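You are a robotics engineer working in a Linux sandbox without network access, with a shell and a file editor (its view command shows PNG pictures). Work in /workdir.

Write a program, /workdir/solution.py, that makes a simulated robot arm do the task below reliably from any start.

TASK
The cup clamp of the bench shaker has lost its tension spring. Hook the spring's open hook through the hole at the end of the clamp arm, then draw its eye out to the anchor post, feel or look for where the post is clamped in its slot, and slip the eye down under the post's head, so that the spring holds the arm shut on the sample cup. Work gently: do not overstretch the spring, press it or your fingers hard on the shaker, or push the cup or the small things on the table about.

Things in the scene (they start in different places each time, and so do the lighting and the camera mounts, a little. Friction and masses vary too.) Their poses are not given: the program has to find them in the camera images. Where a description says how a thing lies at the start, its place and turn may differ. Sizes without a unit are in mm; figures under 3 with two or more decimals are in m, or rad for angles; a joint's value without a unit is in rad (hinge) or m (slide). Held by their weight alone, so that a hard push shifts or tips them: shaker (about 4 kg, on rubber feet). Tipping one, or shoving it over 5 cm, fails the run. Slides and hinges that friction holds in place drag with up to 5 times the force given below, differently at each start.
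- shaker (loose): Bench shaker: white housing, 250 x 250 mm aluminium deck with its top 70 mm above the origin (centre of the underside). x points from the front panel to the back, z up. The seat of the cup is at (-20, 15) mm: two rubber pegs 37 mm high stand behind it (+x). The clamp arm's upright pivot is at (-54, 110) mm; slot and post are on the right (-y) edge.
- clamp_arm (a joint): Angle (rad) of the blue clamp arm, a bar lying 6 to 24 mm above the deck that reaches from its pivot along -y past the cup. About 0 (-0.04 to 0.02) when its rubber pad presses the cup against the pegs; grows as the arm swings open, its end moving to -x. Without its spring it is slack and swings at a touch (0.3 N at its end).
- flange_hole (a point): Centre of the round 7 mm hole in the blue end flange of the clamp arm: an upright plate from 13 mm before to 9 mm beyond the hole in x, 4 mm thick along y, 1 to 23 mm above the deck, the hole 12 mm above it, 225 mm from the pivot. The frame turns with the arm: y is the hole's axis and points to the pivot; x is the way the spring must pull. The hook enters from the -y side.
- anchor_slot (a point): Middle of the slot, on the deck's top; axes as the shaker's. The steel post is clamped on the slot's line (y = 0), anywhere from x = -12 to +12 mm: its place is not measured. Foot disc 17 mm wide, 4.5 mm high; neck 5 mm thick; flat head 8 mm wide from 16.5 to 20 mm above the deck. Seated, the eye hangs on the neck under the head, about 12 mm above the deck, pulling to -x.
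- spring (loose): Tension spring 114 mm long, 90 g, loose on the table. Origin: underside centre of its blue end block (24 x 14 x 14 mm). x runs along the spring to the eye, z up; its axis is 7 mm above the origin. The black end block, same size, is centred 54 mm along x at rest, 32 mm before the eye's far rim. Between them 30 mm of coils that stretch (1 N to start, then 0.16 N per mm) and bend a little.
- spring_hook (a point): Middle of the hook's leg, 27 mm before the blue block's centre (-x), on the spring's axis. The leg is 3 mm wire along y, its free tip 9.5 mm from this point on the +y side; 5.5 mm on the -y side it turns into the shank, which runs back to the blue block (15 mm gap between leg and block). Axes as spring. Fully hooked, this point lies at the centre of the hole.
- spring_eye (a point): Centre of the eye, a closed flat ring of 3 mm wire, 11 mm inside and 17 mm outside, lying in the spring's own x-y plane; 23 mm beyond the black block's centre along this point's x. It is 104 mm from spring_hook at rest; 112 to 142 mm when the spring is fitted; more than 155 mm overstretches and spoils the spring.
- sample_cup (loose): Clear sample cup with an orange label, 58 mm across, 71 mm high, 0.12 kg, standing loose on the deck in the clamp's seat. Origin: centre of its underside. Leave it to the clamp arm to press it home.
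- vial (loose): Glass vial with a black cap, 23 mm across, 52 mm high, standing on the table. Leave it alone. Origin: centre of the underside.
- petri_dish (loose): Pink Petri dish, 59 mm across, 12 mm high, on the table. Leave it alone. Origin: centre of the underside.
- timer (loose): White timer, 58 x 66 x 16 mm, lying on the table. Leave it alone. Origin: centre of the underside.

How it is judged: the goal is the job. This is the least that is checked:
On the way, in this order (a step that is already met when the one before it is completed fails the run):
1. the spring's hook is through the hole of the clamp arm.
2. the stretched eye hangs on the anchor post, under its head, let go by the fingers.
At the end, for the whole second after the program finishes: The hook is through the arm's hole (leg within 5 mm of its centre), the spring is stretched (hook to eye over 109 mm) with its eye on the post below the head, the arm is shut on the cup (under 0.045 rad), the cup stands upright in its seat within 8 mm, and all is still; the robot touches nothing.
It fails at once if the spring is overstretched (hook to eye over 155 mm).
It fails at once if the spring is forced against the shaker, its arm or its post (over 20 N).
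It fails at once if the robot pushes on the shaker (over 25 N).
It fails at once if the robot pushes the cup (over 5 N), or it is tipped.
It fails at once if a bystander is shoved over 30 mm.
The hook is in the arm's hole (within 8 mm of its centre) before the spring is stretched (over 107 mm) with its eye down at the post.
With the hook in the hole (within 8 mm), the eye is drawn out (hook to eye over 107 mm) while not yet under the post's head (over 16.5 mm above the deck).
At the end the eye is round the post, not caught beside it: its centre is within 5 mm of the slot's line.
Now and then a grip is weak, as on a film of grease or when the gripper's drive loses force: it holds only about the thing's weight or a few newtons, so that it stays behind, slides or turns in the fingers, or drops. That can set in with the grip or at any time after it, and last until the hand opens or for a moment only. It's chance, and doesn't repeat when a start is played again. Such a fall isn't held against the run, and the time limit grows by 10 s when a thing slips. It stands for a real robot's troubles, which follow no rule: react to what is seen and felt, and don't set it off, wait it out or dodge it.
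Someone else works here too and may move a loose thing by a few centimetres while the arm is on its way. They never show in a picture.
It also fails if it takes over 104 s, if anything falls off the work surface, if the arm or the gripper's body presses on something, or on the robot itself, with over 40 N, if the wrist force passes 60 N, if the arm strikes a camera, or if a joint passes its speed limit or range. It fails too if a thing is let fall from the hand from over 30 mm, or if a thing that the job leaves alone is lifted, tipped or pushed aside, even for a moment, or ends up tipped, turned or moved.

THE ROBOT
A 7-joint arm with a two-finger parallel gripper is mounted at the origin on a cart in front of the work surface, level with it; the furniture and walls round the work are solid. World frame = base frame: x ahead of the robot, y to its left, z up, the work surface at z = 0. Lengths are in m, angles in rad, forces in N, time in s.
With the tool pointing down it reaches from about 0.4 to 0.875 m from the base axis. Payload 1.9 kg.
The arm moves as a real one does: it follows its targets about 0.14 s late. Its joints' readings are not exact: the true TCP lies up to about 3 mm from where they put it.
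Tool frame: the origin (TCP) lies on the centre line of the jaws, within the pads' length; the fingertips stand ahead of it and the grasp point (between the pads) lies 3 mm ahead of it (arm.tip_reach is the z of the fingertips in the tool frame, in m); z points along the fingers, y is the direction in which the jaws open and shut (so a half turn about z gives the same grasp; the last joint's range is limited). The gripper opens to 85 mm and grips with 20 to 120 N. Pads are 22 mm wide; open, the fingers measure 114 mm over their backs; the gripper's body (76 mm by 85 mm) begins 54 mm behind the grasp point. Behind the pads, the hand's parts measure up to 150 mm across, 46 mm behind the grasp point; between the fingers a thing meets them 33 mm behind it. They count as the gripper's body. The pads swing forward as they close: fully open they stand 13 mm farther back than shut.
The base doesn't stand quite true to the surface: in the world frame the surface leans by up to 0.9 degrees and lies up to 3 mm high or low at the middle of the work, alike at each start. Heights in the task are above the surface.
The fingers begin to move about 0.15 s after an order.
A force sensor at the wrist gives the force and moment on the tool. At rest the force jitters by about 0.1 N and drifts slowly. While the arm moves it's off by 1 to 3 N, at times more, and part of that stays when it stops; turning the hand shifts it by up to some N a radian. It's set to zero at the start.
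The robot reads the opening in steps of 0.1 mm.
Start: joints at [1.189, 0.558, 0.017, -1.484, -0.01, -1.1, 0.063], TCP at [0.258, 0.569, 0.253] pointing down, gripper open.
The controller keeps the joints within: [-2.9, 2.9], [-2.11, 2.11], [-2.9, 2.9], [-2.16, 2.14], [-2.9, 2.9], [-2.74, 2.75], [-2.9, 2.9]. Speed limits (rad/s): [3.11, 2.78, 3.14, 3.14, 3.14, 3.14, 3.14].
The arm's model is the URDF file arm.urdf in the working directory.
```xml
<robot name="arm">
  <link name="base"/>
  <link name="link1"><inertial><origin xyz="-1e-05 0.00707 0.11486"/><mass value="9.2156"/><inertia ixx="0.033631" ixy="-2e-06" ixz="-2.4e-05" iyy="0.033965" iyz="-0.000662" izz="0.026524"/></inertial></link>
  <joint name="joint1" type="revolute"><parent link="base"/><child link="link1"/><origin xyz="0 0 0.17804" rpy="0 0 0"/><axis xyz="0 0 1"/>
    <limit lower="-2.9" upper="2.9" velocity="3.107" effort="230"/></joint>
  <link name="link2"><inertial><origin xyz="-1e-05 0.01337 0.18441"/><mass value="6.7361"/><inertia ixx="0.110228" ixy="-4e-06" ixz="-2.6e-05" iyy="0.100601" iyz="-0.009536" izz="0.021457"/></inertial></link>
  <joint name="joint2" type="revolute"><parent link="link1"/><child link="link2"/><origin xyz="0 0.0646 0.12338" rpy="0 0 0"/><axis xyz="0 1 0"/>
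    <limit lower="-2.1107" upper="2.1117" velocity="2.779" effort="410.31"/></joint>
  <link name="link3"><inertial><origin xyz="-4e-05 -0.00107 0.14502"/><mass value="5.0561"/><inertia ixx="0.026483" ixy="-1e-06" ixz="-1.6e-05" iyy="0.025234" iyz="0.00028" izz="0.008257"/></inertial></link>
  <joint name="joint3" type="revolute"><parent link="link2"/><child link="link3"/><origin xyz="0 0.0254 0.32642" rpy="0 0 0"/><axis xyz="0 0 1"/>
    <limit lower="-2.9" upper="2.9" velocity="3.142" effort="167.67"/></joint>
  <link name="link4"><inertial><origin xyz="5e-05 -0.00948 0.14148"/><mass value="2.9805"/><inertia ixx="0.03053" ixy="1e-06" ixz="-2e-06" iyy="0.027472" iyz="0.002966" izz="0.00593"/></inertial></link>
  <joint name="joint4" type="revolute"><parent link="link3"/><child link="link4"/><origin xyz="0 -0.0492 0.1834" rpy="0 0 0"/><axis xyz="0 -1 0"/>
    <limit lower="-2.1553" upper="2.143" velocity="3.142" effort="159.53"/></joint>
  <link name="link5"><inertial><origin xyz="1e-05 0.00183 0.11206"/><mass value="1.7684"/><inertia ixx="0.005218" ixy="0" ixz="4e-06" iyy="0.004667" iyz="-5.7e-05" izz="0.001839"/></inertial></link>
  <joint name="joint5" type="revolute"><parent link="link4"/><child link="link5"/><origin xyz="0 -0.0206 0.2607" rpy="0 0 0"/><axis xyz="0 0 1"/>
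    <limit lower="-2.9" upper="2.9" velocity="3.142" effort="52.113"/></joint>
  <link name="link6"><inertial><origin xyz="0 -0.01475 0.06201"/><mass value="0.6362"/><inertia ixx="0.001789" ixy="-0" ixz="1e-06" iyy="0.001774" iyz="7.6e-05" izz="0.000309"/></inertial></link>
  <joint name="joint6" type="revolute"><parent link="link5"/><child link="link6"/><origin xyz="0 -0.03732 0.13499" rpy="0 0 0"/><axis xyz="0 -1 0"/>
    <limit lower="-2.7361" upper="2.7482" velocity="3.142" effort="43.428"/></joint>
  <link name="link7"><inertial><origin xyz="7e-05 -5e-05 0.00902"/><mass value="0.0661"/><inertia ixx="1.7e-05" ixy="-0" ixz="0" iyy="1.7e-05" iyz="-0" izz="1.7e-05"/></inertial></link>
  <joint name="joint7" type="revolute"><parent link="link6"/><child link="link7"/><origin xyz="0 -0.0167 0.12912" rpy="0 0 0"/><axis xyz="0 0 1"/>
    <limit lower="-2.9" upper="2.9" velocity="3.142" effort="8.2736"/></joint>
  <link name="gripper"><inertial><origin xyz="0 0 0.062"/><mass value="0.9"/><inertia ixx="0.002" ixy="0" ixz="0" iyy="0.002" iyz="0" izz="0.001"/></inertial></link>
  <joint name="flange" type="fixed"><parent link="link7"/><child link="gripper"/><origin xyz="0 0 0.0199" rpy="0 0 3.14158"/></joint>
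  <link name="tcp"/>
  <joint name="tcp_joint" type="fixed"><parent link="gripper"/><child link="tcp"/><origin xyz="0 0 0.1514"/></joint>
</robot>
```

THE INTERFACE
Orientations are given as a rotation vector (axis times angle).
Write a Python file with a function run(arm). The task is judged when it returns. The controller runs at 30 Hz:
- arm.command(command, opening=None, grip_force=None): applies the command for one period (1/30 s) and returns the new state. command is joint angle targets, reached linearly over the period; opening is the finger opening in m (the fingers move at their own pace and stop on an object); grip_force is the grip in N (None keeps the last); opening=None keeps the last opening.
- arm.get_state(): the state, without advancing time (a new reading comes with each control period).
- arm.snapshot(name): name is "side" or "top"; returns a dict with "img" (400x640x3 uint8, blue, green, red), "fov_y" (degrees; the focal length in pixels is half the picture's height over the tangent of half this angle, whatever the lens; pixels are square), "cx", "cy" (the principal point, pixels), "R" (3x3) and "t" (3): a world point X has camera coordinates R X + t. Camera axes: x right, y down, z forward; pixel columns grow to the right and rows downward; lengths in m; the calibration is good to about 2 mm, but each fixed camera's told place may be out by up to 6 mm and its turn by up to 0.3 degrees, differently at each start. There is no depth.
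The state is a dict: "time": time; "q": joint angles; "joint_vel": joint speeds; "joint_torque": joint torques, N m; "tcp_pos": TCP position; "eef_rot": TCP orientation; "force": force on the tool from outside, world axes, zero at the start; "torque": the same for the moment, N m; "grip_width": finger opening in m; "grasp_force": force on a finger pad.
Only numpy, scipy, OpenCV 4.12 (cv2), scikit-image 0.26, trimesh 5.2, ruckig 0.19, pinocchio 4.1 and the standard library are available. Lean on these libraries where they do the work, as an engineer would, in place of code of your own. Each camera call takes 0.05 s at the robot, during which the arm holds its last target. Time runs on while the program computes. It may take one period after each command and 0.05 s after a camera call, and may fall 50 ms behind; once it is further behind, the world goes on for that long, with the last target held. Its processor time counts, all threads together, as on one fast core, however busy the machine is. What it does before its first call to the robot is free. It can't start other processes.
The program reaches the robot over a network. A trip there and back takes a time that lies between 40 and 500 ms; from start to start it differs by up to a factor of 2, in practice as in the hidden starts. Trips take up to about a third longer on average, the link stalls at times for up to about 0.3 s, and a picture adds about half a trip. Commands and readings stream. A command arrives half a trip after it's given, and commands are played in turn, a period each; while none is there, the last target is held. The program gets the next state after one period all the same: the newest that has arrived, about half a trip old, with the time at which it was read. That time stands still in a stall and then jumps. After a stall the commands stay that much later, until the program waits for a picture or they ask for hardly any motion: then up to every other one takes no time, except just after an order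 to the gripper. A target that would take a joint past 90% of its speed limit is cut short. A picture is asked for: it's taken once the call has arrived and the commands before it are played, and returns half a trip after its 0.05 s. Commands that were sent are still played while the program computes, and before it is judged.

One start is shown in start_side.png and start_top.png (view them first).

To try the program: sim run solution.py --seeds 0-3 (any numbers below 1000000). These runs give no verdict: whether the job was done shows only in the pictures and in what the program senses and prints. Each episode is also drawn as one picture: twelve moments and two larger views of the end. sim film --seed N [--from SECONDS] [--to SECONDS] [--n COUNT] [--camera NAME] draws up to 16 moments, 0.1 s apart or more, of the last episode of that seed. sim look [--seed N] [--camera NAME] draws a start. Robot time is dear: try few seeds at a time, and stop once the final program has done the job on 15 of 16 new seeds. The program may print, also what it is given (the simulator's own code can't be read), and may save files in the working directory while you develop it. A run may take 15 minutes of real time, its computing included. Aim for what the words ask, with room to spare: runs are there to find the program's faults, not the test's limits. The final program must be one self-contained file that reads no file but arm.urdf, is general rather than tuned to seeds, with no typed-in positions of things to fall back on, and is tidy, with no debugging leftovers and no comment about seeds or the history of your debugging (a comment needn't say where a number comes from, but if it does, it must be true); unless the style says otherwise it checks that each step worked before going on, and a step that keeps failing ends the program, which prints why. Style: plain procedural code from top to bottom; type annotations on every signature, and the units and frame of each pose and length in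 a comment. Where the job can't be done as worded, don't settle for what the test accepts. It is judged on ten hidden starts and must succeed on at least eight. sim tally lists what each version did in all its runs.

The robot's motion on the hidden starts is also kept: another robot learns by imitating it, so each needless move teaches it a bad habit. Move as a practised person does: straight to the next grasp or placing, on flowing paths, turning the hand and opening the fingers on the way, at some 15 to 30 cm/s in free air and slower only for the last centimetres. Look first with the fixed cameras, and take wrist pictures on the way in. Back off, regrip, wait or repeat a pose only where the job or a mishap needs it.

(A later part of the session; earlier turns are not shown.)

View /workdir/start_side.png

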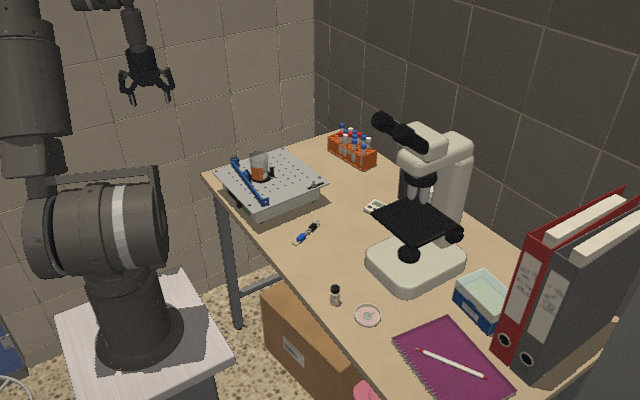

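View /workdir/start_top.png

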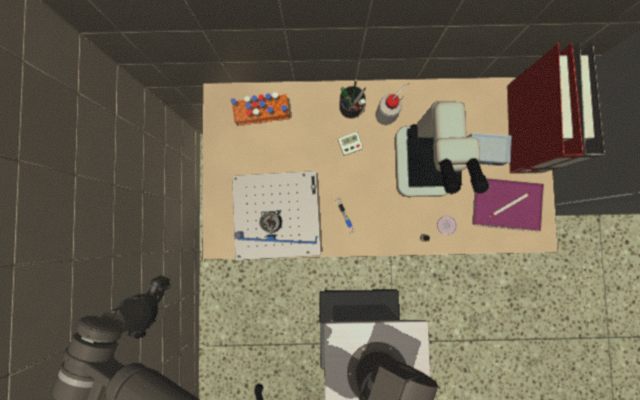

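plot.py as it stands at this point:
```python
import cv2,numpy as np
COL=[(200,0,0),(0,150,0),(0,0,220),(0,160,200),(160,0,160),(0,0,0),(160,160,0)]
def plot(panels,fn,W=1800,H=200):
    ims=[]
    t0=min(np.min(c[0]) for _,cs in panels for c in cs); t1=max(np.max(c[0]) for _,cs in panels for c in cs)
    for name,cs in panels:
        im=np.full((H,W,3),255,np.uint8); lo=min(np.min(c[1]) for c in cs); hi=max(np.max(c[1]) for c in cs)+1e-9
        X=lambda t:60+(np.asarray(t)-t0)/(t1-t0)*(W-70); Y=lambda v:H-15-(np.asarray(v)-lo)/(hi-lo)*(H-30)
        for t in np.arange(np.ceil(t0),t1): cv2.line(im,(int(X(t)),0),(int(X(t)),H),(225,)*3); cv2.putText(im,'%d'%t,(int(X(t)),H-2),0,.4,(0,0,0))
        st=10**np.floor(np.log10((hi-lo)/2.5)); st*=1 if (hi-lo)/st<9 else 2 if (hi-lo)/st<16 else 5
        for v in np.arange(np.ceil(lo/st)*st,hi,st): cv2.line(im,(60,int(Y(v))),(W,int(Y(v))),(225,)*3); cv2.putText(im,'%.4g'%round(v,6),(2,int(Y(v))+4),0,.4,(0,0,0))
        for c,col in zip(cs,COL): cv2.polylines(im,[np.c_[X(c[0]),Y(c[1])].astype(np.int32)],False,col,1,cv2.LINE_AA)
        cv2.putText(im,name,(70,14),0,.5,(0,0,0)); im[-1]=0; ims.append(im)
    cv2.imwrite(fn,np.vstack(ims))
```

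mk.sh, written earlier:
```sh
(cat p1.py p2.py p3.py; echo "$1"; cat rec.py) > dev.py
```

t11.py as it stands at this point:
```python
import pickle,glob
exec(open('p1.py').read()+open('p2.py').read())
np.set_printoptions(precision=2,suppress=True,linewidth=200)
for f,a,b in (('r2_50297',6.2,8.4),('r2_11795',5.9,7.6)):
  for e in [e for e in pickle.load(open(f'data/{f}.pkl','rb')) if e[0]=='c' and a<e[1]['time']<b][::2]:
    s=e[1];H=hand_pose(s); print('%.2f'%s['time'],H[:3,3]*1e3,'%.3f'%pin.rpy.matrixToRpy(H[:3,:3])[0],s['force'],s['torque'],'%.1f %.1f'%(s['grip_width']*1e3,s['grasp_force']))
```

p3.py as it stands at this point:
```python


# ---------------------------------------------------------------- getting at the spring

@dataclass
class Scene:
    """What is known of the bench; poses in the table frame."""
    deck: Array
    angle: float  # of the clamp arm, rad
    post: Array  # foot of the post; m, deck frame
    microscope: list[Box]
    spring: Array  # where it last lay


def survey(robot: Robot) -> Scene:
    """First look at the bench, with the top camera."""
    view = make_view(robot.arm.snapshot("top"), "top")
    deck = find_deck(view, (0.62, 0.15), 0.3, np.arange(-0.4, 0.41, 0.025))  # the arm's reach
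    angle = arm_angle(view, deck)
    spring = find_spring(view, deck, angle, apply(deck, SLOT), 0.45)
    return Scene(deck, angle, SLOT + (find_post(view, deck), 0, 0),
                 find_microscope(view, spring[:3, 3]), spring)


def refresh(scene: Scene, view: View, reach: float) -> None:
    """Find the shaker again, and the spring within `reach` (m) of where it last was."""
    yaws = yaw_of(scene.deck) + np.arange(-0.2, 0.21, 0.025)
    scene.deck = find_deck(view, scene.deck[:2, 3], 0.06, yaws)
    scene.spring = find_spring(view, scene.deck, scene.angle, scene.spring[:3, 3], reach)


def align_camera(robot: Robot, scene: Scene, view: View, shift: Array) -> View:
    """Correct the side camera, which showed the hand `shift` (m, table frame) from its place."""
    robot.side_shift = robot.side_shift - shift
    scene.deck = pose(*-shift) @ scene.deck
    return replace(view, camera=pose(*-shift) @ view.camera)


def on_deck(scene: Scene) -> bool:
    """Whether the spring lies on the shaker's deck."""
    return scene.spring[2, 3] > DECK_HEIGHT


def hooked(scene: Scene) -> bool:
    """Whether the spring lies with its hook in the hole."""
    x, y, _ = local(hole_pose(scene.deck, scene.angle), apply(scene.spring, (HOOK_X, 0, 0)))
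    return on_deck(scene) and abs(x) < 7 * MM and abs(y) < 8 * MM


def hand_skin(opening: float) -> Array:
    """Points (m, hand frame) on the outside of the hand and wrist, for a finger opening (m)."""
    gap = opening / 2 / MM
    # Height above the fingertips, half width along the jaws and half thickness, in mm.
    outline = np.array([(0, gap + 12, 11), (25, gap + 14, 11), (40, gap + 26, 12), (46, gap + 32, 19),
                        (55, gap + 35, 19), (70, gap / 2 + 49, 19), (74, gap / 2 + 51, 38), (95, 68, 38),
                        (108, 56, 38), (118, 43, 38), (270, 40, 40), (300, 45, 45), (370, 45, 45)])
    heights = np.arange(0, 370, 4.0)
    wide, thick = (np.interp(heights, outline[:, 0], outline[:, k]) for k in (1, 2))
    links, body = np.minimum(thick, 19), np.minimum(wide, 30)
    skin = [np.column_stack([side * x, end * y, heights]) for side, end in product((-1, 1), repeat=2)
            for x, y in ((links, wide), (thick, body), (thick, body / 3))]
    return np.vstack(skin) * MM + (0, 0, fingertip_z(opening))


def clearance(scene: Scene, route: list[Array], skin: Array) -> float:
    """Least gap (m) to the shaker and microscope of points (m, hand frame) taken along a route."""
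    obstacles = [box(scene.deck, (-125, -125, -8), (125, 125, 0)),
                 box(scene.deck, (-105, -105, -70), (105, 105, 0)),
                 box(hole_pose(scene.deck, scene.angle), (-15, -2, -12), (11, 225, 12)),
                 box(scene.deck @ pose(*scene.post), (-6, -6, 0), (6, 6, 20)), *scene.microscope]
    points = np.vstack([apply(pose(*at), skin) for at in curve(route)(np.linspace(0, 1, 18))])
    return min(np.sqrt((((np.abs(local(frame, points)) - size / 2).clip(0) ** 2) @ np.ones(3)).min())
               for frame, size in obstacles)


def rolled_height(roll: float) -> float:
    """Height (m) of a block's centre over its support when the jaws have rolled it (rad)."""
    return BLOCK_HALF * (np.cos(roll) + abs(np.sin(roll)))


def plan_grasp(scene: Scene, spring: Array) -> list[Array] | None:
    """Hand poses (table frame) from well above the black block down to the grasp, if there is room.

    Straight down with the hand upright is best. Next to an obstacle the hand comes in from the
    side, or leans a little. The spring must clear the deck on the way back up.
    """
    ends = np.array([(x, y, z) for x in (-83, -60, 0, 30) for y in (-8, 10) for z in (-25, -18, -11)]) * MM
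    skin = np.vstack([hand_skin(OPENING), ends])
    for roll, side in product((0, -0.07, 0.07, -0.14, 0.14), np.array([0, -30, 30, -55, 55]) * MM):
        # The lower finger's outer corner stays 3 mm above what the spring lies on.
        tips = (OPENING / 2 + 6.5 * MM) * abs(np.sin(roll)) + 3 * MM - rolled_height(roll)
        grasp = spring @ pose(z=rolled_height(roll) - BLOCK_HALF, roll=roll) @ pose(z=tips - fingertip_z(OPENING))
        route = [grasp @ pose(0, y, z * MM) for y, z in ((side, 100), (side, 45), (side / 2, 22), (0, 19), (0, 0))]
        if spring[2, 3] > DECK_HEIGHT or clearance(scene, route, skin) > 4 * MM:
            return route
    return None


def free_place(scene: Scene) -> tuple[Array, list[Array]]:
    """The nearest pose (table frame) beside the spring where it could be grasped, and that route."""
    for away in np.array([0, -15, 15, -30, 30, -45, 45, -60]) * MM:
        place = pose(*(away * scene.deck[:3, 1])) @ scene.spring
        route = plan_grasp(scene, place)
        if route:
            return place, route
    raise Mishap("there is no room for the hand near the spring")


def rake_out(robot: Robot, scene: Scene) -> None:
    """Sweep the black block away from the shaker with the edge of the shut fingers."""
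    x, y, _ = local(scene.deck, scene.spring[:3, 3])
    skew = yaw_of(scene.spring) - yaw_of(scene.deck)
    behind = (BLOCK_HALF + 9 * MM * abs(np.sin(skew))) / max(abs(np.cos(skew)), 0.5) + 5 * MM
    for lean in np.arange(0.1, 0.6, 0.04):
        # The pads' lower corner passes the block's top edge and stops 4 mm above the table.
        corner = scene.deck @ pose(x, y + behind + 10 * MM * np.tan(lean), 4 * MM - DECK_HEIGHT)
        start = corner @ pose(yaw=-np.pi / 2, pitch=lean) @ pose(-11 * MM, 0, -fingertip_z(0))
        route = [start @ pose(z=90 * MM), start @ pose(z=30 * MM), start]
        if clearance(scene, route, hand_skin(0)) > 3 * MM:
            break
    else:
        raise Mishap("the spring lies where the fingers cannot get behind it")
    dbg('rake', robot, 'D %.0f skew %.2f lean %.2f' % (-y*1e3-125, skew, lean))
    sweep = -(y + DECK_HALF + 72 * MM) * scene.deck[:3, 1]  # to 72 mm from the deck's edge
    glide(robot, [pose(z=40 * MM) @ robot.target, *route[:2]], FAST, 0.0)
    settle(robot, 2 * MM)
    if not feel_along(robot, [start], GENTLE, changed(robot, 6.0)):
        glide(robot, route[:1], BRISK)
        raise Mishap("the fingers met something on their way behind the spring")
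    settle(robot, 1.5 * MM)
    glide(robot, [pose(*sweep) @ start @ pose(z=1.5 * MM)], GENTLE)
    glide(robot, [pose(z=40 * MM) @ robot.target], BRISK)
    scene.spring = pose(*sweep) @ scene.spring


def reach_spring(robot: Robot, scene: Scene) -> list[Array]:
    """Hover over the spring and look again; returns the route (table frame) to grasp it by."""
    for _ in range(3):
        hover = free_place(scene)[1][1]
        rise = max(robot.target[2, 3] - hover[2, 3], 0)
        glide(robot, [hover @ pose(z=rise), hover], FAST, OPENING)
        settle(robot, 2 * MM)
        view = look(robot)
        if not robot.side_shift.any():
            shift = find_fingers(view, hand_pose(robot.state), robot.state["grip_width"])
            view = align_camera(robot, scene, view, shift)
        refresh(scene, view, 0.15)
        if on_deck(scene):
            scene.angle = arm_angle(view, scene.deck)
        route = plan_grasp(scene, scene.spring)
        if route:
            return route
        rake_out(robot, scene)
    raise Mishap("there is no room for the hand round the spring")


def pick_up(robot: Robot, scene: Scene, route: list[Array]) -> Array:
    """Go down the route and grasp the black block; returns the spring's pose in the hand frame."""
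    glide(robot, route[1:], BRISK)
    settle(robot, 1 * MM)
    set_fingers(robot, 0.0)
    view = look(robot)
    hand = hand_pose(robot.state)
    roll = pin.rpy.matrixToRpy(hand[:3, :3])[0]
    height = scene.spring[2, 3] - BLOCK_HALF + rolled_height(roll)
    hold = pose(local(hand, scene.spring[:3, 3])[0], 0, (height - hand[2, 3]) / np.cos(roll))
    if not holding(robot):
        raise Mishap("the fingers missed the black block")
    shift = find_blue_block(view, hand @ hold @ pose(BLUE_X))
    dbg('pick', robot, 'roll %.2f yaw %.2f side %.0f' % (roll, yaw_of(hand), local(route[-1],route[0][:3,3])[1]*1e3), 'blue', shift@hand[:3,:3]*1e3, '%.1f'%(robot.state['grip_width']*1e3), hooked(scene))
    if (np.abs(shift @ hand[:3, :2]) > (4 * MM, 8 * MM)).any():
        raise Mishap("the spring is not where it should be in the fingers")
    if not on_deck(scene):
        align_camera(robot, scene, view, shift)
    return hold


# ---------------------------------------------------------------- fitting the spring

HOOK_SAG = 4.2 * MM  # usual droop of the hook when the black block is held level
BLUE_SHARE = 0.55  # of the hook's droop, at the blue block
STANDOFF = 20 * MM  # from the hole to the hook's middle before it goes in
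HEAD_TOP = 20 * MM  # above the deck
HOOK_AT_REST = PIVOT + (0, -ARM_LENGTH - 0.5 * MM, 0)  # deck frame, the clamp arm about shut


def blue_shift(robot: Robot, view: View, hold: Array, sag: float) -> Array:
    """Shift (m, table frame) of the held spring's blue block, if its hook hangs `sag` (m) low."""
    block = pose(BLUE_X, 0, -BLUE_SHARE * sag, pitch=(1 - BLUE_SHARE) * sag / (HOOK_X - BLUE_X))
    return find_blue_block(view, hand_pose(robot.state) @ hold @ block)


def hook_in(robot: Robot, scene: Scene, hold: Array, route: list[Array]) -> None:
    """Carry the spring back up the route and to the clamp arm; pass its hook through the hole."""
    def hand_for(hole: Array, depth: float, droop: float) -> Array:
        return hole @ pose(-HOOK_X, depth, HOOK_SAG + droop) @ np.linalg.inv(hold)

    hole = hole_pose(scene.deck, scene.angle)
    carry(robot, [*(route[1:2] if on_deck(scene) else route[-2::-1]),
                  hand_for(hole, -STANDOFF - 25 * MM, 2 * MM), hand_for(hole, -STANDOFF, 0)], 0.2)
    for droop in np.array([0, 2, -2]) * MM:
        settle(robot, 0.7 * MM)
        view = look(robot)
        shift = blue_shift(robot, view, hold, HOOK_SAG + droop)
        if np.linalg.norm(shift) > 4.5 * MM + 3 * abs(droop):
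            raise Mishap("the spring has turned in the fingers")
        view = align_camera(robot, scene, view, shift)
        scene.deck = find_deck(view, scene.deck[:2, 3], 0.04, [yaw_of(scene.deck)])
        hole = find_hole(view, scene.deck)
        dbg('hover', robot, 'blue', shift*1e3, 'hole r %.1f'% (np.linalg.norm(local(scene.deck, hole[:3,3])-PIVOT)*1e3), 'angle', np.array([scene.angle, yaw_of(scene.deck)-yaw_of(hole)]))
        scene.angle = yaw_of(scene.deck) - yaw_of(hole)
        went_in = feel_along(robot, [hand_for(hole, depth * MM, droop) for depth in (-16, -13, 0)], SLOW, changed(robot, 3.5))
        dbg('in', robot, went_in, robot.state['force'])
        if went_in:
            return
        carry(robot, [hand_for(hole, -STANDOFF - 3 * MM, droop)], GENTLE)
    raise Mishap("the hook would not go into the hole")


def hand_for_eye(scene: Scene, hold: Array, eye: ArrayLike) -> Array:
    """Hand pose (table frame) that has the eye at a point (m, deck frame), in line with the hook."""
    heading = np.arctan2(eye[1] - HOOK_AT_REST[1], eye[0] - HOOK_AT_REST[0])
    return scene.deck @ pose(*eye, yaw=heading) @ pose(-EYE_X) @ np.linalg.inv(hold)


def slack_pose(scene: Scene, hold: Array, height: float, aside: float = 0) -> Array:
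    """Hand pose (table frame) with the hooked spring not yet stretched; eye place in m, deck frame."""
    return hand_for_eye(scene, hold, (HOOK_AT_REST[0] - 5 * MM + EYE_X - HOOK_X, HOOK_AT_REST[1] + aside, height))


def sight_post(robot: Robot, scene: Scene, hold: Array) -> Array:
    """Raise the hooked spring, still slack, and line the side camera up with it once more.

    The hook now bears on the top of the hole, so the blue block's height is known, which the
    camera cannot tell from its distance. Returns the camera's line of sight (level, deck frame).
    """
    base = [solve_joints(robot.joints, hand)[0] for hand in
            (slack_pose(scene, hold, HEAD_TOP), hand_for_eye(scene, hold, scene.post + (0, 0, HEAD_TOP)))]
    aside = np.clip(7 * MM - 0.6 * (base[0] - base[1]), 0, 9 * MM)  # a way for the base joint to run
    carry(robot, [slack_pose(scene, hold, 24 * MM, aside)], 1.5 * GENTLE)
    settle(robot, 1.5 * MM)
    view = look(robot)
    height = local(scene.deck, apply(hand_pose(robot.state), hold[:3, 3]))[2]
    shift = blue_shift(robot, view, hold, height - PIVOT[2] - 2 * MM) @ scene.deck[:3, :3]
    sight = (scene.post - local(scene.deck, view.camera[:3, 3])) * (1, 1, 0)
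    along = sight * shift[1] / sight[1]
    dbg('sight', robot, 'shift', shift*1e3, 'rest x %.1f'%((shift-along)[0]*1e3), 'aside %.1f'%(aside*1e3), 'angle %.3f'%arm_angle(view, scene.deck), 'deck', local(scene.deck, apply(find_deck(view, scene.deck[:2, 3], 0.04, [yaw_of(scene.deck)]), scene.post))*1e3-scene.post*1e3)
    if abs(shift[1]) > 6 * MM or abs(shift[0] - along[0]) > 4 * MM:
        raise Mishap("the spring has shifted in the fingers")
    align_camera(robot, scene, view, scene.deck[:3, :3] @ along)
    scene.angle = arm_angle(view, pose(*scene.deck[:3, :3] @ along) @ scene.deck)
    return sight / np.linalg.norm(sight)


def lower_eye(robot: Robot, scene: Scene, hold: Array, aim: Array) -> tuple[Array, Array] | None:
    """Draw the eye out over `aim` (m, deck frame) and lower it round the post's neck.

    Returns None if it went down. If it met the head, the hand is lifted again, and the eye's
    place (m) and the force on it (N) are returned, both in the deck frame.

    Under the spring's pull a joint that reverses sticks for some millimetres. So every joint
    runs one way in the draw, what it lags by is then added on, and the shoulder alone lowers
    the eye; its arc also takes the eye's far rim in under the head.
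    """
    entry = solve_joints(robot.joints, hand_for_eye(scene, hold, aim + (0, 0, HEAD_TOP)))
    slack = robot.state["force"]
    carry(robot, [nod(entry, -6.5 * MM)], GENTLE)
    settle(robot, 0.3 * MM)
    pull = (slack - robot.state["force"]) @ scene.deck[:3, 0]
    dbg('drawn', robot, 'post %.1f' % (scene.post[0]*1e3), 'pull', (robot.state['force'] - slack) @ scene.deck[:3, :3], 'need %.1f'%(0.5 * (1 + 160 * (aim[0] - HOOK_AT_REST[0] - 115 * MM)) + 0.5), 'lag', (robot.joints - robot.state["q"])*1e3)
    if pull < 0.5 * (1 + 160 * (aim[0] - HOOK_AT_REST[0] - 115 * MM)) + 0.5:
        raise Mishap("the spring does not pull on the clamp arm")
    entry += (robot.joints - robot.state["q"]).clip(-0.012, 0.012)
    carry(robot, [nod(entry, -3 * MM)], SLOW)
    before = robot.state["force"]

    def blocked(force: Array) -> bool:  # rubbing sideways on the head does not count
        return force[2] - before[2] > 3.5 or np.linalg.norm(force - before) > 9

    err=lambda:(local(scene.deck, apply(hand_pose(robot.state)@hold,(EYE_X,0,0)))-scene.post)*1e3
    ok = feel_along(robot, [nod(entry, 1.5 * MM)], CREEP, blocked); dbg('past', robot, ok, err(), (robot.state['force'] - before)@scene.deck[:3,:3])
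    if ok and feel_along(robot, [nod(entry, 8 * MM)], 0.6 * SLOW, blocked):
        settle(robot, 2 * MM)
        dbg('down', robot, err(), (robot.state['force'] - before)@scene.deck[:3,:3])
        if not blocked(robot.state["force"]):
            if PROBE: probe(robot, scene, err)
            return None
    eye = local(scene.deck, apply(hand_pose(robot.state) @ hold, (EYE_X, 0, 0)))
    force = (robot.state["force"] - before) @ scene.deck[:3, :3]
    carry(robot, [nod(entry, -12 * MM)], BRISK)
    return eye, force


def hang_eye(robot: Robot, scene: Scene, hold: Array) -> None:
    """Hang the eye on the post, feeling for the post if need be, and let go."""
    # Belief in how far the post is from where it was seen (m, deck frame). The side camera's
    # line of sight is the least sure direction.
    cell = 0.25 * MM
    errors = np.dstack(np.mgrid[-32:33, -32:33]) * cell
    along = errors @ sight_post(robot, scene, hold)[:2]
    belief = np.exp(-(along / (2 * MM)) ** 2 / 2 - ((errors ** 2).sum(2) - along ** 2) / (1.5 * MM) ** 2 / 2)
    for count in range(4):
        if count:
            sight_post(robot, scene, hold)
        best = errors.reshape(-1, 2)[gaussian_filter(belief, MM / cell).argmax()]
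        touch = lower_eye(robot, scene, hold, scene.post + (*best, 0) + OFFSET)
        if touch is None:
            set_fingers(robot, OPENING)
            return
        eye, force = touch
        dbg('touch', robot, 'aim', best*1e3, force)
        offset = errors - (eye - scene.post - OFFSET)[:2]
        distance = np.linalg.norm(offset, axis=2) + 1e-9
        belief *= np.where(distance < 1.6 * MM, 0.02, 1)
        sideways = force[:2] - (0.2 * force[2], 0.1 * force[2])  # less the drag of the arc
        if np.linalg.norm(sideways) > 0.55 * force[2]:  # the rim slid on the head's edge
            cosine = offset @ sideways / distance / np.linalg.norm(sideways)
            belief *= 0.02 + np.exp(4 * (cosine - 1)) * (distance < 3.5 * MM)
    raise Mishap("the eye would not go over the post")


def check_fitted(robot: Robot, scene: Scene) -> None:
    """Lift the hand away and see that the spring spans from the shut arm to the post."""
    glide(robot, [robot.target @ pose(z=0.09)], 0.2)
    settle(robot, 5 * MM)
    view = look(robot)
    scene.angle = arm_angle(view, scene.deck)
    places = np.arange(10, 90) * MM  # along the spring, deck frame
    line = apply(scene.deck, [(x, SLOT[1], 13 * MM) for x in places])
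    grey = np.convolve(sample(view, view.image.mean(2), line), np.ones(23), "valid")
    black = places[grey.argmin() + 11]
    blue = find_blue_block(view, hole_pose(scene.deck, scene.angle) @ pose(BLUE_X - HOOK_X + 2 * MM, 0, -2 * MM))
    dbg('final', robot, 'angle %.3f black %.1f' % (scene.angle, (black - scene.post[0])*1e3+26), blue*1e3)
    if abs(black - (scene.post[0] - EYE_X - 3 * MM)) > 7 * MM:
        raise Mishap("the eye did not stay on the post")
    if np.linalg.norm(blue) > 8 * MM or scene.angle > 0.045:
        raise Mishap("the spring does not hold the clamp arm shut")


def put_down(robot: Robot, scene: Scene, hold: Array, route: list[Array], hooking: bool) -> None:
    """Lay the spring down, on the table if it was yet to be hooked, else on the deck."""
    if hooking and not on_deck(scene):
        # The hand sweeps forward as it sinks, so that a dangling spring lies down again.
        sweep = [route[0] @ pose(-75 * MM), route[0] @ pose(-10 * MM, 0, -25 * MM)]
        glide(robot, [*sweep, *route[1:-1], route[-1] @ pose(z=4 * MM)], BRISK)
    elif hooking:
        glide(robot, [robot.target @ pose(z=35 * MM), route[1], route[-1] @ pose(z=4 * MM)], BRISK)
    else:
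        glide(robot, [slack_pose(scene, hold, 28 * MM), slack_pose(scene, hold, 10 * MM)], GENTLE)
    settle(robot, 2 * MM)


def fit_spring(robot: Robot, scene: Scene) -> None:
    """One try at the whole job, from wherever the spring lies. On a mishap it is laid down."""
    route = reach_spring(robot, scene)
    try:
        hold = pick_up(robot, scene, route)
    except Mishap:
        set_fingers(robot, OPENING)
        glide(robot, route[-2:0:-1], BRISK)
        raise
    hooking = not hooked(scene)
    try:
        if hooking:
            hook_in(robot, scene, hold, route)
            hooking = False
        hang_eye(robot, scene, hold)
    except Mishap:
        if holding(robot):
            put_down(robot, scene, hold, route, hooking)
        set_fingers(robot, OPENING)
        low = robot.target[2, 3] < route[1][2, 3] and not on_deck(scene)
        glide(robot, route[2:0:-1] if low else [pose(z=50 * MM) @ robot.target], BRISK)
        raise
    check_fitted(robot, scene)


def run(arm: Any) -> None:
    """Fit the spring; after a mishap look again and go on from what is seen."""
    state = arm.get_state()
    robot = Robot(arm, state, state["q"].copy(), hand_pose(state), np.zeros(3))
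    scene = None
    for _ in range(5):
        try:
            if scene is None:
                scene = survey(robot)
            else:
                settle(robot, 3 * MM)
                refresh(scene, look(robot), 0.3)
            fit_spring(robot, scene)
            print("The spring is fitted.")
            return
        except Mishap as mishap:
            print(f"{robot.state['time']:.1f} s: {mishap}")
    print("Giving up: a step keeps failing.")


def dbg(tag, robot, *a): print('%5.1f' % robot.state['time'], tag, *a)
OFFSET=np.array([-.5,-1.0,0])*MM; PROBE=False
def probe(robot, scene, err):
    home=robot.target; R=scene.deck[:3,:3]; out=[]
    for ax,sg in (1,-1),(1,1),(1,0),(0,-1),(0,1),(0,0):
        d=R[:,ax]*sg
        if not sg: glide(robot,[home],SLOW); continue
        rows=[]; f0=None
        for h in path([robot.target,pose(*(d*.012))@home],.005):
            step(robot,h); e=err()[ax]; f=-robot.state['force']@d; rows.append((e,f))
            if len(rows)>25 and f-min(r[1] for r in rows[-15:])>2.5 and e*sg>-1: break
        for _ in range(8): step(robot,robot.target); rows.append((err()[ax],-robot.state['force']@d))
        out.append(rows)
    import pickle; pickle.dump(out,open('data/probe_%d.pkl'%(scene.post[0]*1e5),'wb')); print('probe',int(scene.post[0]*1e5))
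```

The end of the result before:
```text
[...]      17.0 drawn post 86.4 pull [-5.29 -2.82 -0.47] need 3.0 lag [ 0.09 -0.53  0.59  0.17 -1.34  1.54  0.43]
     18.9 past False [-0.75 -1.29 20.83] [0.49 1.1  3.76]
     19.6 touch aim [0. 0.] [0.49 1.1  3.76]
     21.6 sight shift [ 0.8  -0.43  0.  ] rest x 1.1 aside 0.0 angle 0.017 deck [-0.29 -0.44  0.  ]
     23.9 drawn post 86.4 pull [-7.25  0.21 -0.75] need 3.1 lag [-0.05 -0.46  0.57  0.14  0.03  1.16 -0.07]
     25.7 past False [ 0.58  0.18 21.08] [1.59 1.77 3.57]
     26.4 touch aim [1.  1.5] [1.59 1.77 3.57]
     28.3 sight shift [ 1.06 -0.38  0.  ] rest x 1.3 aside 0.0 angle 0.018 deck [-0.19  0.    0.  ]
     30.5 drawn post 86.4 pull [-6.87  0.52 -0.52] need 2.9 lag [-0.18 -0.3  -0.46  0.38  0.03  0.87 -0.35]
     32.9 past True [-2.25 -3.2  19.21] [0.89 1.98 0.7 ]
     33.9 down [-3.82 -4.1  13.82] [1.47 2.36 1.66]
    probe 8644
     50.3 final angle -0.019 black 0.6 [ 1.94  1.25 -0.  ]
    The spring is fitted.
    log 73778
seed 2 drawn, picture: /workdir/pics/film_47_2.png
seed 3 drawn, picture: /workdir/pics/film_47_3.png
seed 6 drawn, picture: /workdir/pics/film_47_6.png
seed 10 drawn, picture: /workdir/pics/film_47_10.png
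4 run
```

```bash
cd /workdir && export OMP_NUM_THREADS=1 OPENBLAS_NUM_THREADS=1; cat > t18.py <<'E'
import pickle,sys,numpy as np
from plot import plot
P=[]
for k in sys.argv[1:]:
    o=pickle.load(open(f'data/probe_{k}.pkl','rb')); o=[np.array(r) for r in o]
    P.append((k+' y',[(o[0][:,0],-o[0][:,1]),(o[1][:,0],o[1][:,1])])); P.append((k+' x',[(o[2][:,0],-o[2][:,1]),(o[3][:,0],o[3][:,1])]))
plot(P,'a.png',H=200)
E
python t18.py 8803 8062 8644
cat > t19.py <<'E'
import pickle,sys,glob,dbg
exec(open('p1.py').read()+open('p2.py').read())
O=[]
for f in sys.argv[1:]:
    L=[e for e in pickle.load(open(f'data/{f}.pkl','rb')) if e[0]=='s']
    v=make_view(L[0][1],'top'); deck=find_deck(v,(0.62,0.15),0.3,np.arange(-.4,.41,.025))
    for i in (0,1,2):
        v=make_view(L[i][1],L[i][2]); d=find_deck(v,deck[:2,3],.06,[yaw_of(deck)]); p=find_post(v,d); print(f,i,p*1e3)
        u,w=project(v,apply(d,SLOT)).astype(int); im=cv2.resize(v.image[w-16:w+16,u-24:u+24].astype(np.uint8),None,fx=12,fy=12,interpolation=cv2.INTER_CUBIC)
        for z in 0,.02:
            c=(project(v,apply(d,SLOT+(p,0,z)))-(u-24,w-16)+.5)*12; cv2.circle(im,tuple(c.astype(int)),3,(0,0,255),-1)
        O.append(im)
dbg.tile('b.png',O,3)
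E
python t19.py r4_46396 r4_73778 r3_13938
```

View /workdir/a.png

View /workdir/b.png

```text
r4_46396 0 -8.930426005104033
r4_46396 1 -10.383945023154636
r4_46396 2 -13.089131932498052
r4_73778 0 3.464746912423008
r4_73778 1 3.610020791776092
r4_73778 2 3.5713866425714076
r3_13938 0 -7.551753881076614
r3_13938 1 -4.880940441207745
r3_13938 2 -22.488601962426387
```

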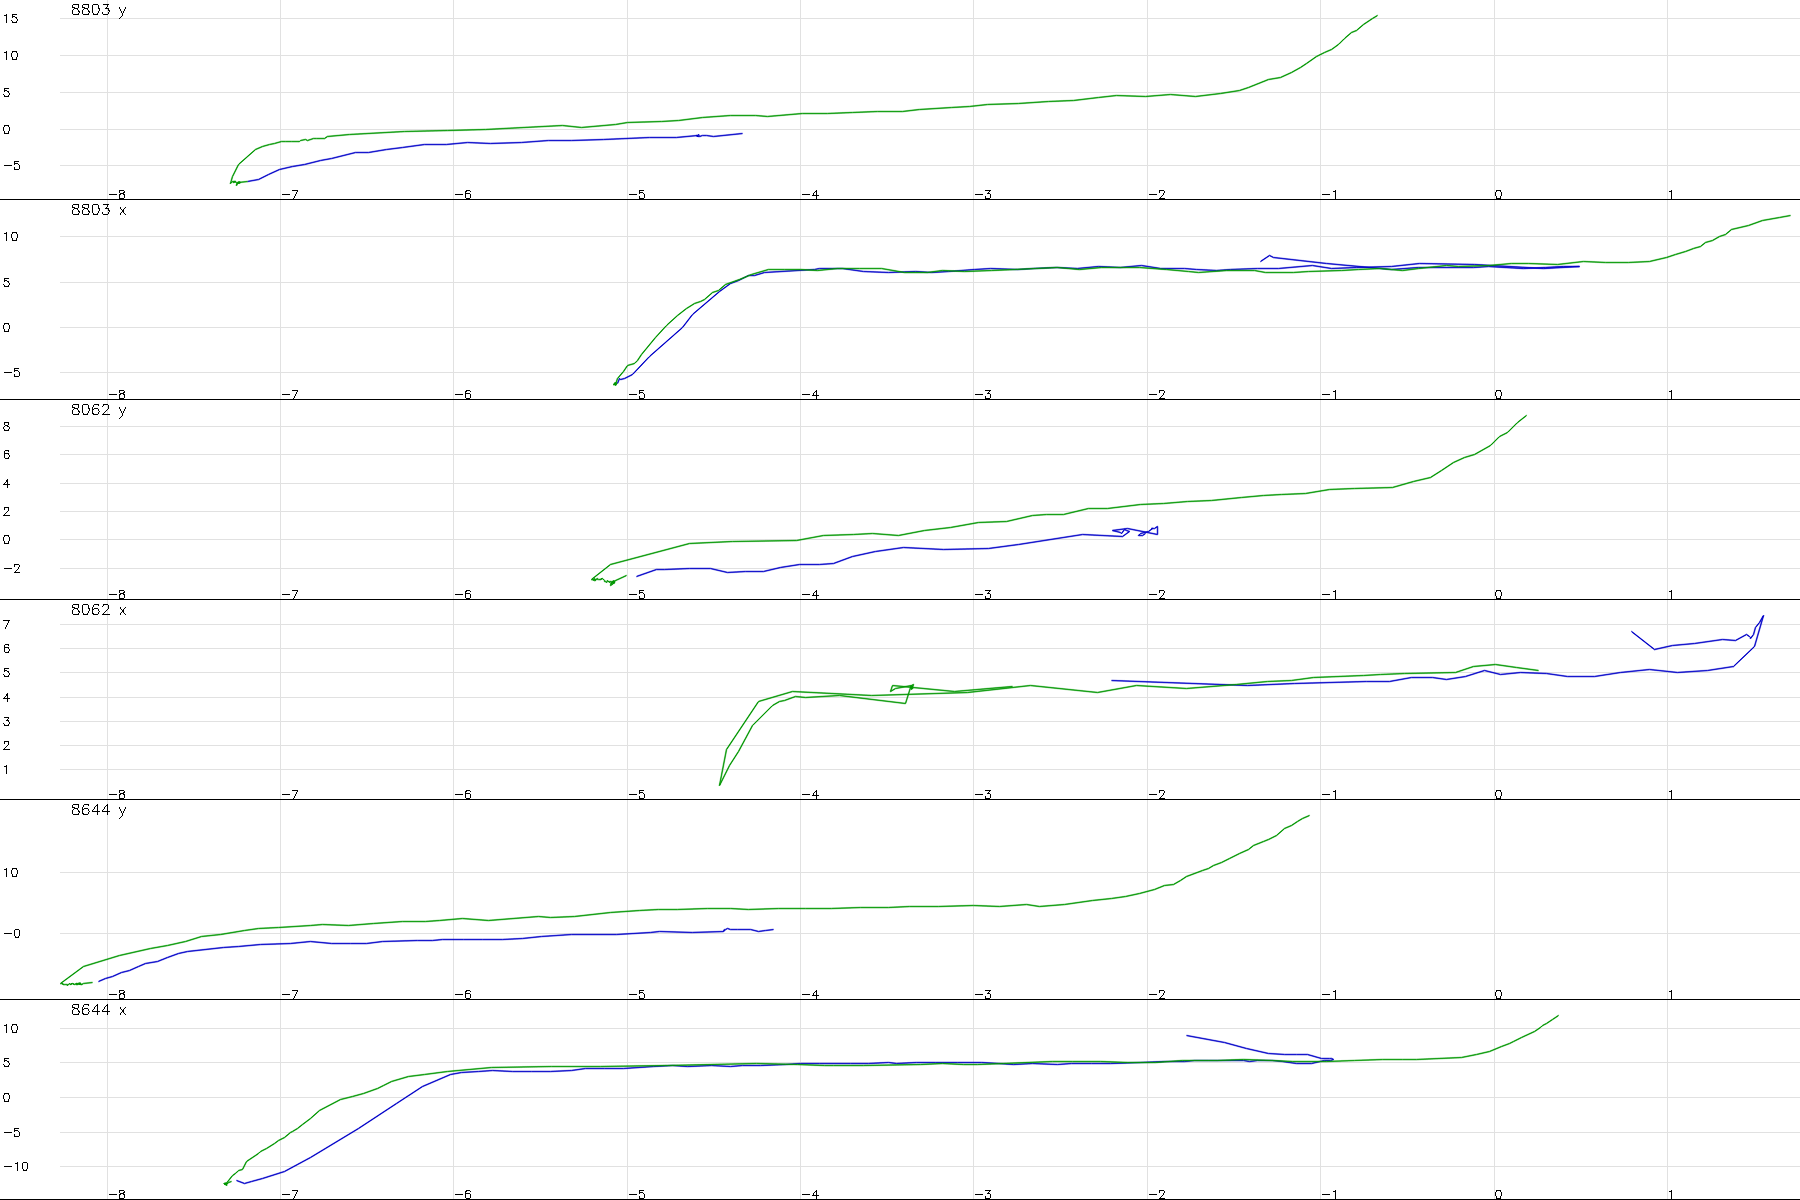

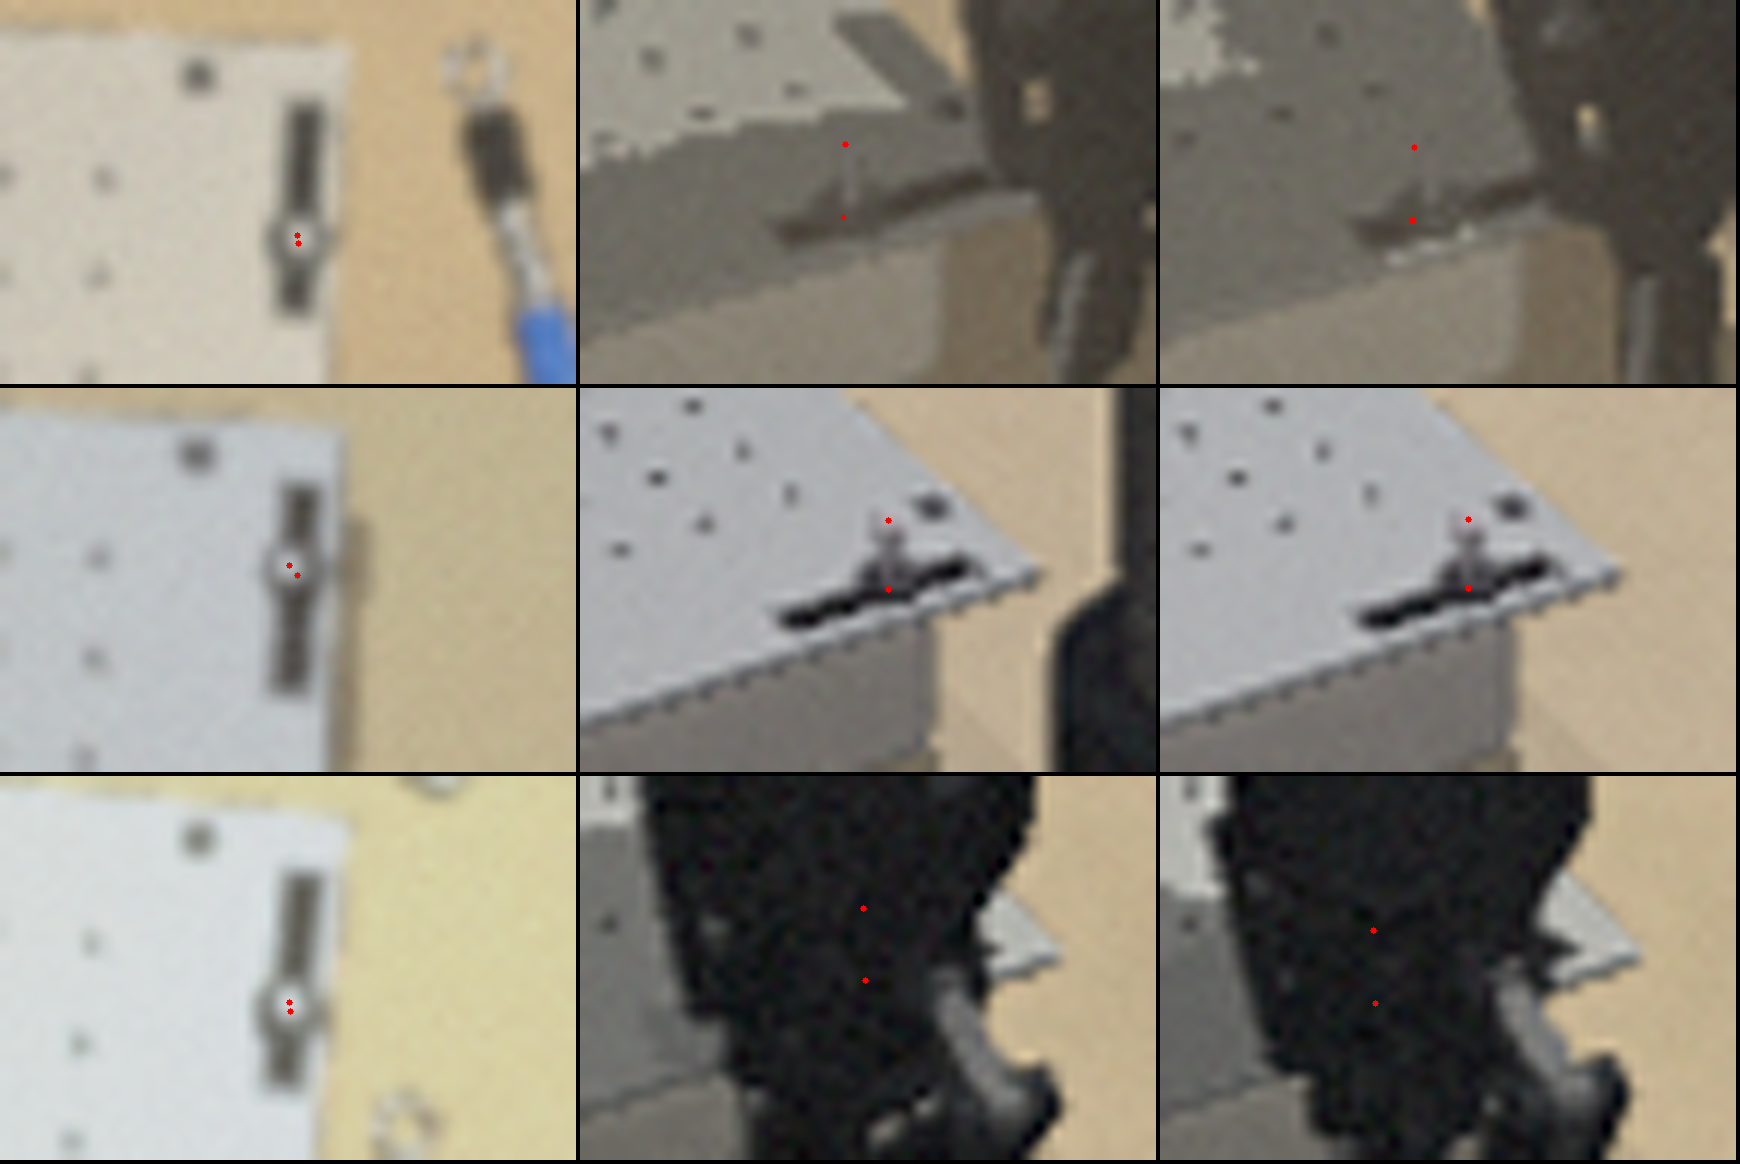

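```bash
cd /workdir && export OMP_NUM_THREADS=1 OPENBLAS_NUM_THREADS=1; python - <<'E'
s=open('p3.py').read()
s=s.replace('''def refresh(scene: Scene, view: View, reach: float) -> None:
    """Find the shaker again, and the spring within `reach` (m) of where it last was."""''','''def refresh(robot: Robot, scene: Scene, view: View) -> None:
    """Find the shaker again, and the loose spring near the hand: either may have been moved."""''')
s=s.replace("scene.angle, scene.spring[:3, 3], reach)","scene.angle, robot.target[:3, 3], 0.2)")
s=s.replace("refresh(scene, view, 0.15)","refresh(robot, scene, view)").replace("refresh(scene, look(robot), 0.3)","refresh(robot, scene, look(robot))")
s=s.replace("HOOK_SAG = 4.2 * MM","HOOK_SAG = 5 * MM").replace("BLUE_SHARE = 0.55","BLUE_SHARE = 0.7")
# move blue_shift ahead of pick_up
a=s.index('def blue_shift'); b=s.index('def hook_in'); bs=s[a:b]; s=s[:a]+s[b:]
s=s.replace('def pick_up',bs+'def pick_up')
s=s.replace("    shift = find_blue_block(view, hand @ hold @ pose(BLUE_X))\n","    shift = blue_shift(robot, view, hold, -3 * MM if hooked(scene) else 0)\n")
s=s.replace('''    if not on_deck(scene):
        align_camera(robot, scene, view, shift)
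    return hold''','''    align_camera(robot, scene, view, shift)
    return hold''')
a=s.index('def sight_post'); b=s.index('def lower_eye')
s=s[:a]+'''def raise_slack(robot: Robot, scene: Scene, hold: Array) -> tuple[View, Array]:
    """Bring the hooked spring, still slack, to the start of the draw, and look at it.

    Returns the picture and the shift (m, deck frame) of the blue block in it.
    """
    base = [solve_joints(robot.joints, hand)[0] for hand in
            (slack_pose(scene, hold, HEAD_TOP), hand_for_eye(scene, hold, scene.post + (0, 0, HEAD_TOP)))]
    aside = np.clip(7 * MM - 0.6 * (base[0] - base[1]), 0, 9 * MM)  # a way for the base joint to run
    carry(robot, [slack_pose(scene, hold, 24 * MM, aside)], 1.5 * GENTLE)
    settle(robot, 1.5 * MM)
    view = look(robot)
    scene.angle = arm_angle(view, scene.deck)
    height = local(scene.deck, apply(hand_pose(robot.state), hold[:3, 3]))[2]
    shift = blue_shift(robot, view, hold, height - PIVOT[2]) @ scene.deck[:3, :3]
    dbg('sight', robot, 'shift', shift*1e3, 'aside %.1f'%(aside*1e3), 'angle %.3f'%scene.angle)
    if abs(shift[1]) > 5 * MM or abs(shift[0]) > 4 * MM:
        raise Mishap("the spring has shifted in the fingers")
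    return view, shift


'''+s[b:]
a=s.index('def hang_eye'); b=s.index('def check_fitted')
s=s[:a]+'''def hang_eye(robot: Robot, scene: Scene, hold: Array) -> None:
    """Hang the eye on the post, feeling for the post if need be, and let go."""
    # The camera mistakes droop for a shift along its line of sight. Now that the hole bears
    # the hook, the droop is known, and that shift is taken out.
    view, shift = raise_slack(robot, scene, hold)
    sight = (scene.post - local(scene.deck, view.camera[:3, 3])) * (1, 1, 0)
    align_camera(robot, scene, view, scene.deck[:3, :3] @ sight * shift[1] / sight[1])
    # Belief in how far the post is from where it was seen (m, deck frame), widest along that line.
    cell = 0.25 * MM
    errors = np.dstack(np.mgrid[-32:33, -32:33]) * cell
    spread = (errors ** 2).sum(2) - 0.5 * (errors @ sight[:2] / np.linalg.norm(sight)) ** 2
    belief = (1 + spread / (2 * MM) ** 2) ** -3
    for count in range(6):
        if count:
            raise_slack(robot, scene, hold)
        best = errors.reshape(-1, 2)[gaussian_filter(belief, MM / cell).argmax()]
        touch = lower_eye(robot, scene, hold, scene.post + (*best, 0) + OFFSET)
        if touch is None:
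            set_fingers(robot, OPENING)
            return
        eye, force = touch
        dbg('touch', robot, 'aim', best*1e3, force)
        offset = errors - (eye - scene.post - OFFSET)[:2]
        distance = np.linalg.norm(offset, axis=2) + 1e-9
        belief *= 0.01 + ndtr((distance - 2 * MM) / (0.4 * MM))
        # A rim that slides on the head's edge is pushed towards the post. The arc itself drags.
        slope = force[:2] / max(force[2], 3) - 0.25
        trust = np.clip(5 * (np.linalg.norm(slope) - 0.35), 0, 4)
        belief *= np.exp(trust * (offset @ slope / distance / np.linalg.norm(slope) - 1))
    raise Mishap("the eye would not go over the post")


'''+s[b:]
s=s.replace("OFFSET=np.array([-.5,-1.0,0])*MM","OFFSET=np.array([1,.2,0])*MM").replace("home],.005)","home],.0035)").replace(">2.5 and e*sg>-1",">2.2 and e*sg>1")
open('p3.py','w').write(s)
E
sh mk.sh "TAG='r5'; PROBE=True"; sim run dev.py --seeds 10,11,16,4
```

```text
seed 10: ran (49.18 s, 0.95 s of it while the program computed)
  peaks (forces smoothed over 0.04 s; joint_speed as a share of its limit): {'wrist_N': 19.53, 'joint_speed': 0.55}
  printed:
      4.3 rake D 43 skew 0.32 lean 0.30
     16.4 pick roll 0.00 yaw -0.12 side 0 blue [-0.73  0.18  0.  ] 13.2 False
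     19.2 hover blue [ 0.74  1.94 -0.  ] hole r 224.6 angle [0.13 0.14]
     20.8 in True [ 0.54 -0.15 -1.48]
     22.4 sight shift [0.63 0.82 0.  ] aside 0.0 angle 0.026
     24.4 drawn post 74.1 pull [-4.17  0.24 -0.02] need 2.1 lag [-0.07 -0.01 -0.43  0.07 -0.28  0.23  0.02]
     26.1 past False [ 1.51  0.16 21.3 ] [0.47 0.91 3.5 ]
     26.8 touch aim [0. 0.] [0.47 0.91 3.5 ]
     28.5 sight shift [0.71 0.62 0.  ] aside 0.0 angle 0.011
     30.4 drawn post 74.1 pull [-5.31  0.44 -0.66] need 2.0 lag [-0.   -0.02  0.38  0.12  1.11  0.21  0.02]
     32.7 past True [ 0.13 -0.95 19.75] [0.09 0.12 0.08]
     33.9 down [-2.24 -1.21 13.25] [ 1.23 -0.17  0.22]
    probe 7406
     47.7 final angle -0.011 black -0.1 [ 0.08 -2.94 -0.  ]
    The spring is fitted.
    log 46396
seed 11: ran (35.04 s, 0.88 s of it while the program computed)
  peaks (forces smoothed over 0.04 s; joint_speed as a share of its limit): {'wrist_N': 17.34, 'joint_speed': 0.16}
  printed:
      7.0 pick roll -0.00 yaw -0.58 side 30 blue [-0.09 -1.22 -0.  ] 13.2 False
      9.5 hover blue [ 0.57  3.06 -0.  ] hole r 225.3 angle [0.1  0.11]
     11.0 in True [-0.58  0.11 -0.81]
     12.4 sight shift [ 0.38  2.11 -0.  ] aside 0.0 angle 0.034
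     14.7 drawn post 93.7 pull [-6.27  2.27 -0.21] need 3.7 lag [-0.13 -0.68  0.22  0.28 -1.12  1.86 -0.46]
     17.1 past True [ 0.48  0.31 19.39] [0.38 2.87 1.39]
     18.1 down [-0.8  -0.14 13.76] [1.48 1.63 1.61]
    probe 9372
     33.7 final angle -0.016 black 0.3 [ 0.98 -2.35 -0.  ]
    The spring is fitted.
    log 65805
seed 16: ran (63.36 s, 2.88 s of it while the program computed)
  peaks (forces smoothed over 0.04 s; joint_speed as a share of its limit): {'wrist_N': 7.82, 'joint_speed': 0.46}; upsets: ['spring was moved 20 mm at 2.8 s']
  printed:
      7.3 pick roll 0.14 yaw 0.77 side 0 blue [-1.92 -1.08  0.15] 13.4 False
    15.5 s: the shaker's deck was not found
     19.3 pick roll 0.14 yaw 0.74 side 0 blue [-2.84 -0.69  0.1 ] 13.4 False
    27.2 s: the shaker's deck was not found
     30.8 pick roll 0.14 yaw 0.74 side 0 blue [-1.28 -0.09  0.01] 13.4 False
    38.7 s: the shaker's deck was not found
     42.5 pick roll 0.14 yaw 0.73 side 0 blue [-2.81  0.26 -0.04] 13.4 False
    50.3 s: the shaker's deck was not found
     53.9 pick roll 0.14 yaw 0.74 side 0 blue [-2.23 -0.19  0.03] 13.4 False
    61.7 s: the shaker's deck was not found
    Giving up: a step keeps failing.
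    log 21132
seed 4: ran (35.54 s, 0.99 s of it while the program computed)
  peaks (forces smoothed over 0.04 s; joint_speed as a share of its limit): {'wrist_N': 10.91, 'joint_speed': 0.31}
  printed:
      7.4 pick roll -0.00 yaw 0.23 side 0 blue [-1.15  0.11  0.  ] 13.2 False
     10.2 hover blue [0.76 3.93 0.  ] hole r 224.7 angle [0.14 0.14]
     11.7 in True [ 0.68  1.55 -0.92]
     13.8 sight shift [ 0.21 -0.38 -0.  ] aside 0.0 angle 0.027
     15.9 drawn post 80.1 pull [-4.42 -0.72  0.01] need 2.6 lag [-0.01 -0.14  0.1   0.04  0.65  0.7   0.09]
     18.3 past True [ 0.67 -0.09 19.37] [0.27 0.52 0.16]
     19.3 down [-1.11 -0.67 13.75] [0.6  0.98 1.05]
    probe 8006
     34.1 final angle -0.017 black -1.1 [ 0.2  -4.07 -0.  ]
    The spring is fitted.
    log 86838
seed 4 drawn, picture: /workdir/pics/film_51_4.png
seed 10 drawn, picture: /workdir/pics/film_51_10.png
seed 11 drawn, picture: /workdir/pics/film_51_11.png
seed 16 drawn, picture: /workdir/pics/film_51_16.png
4 run
```

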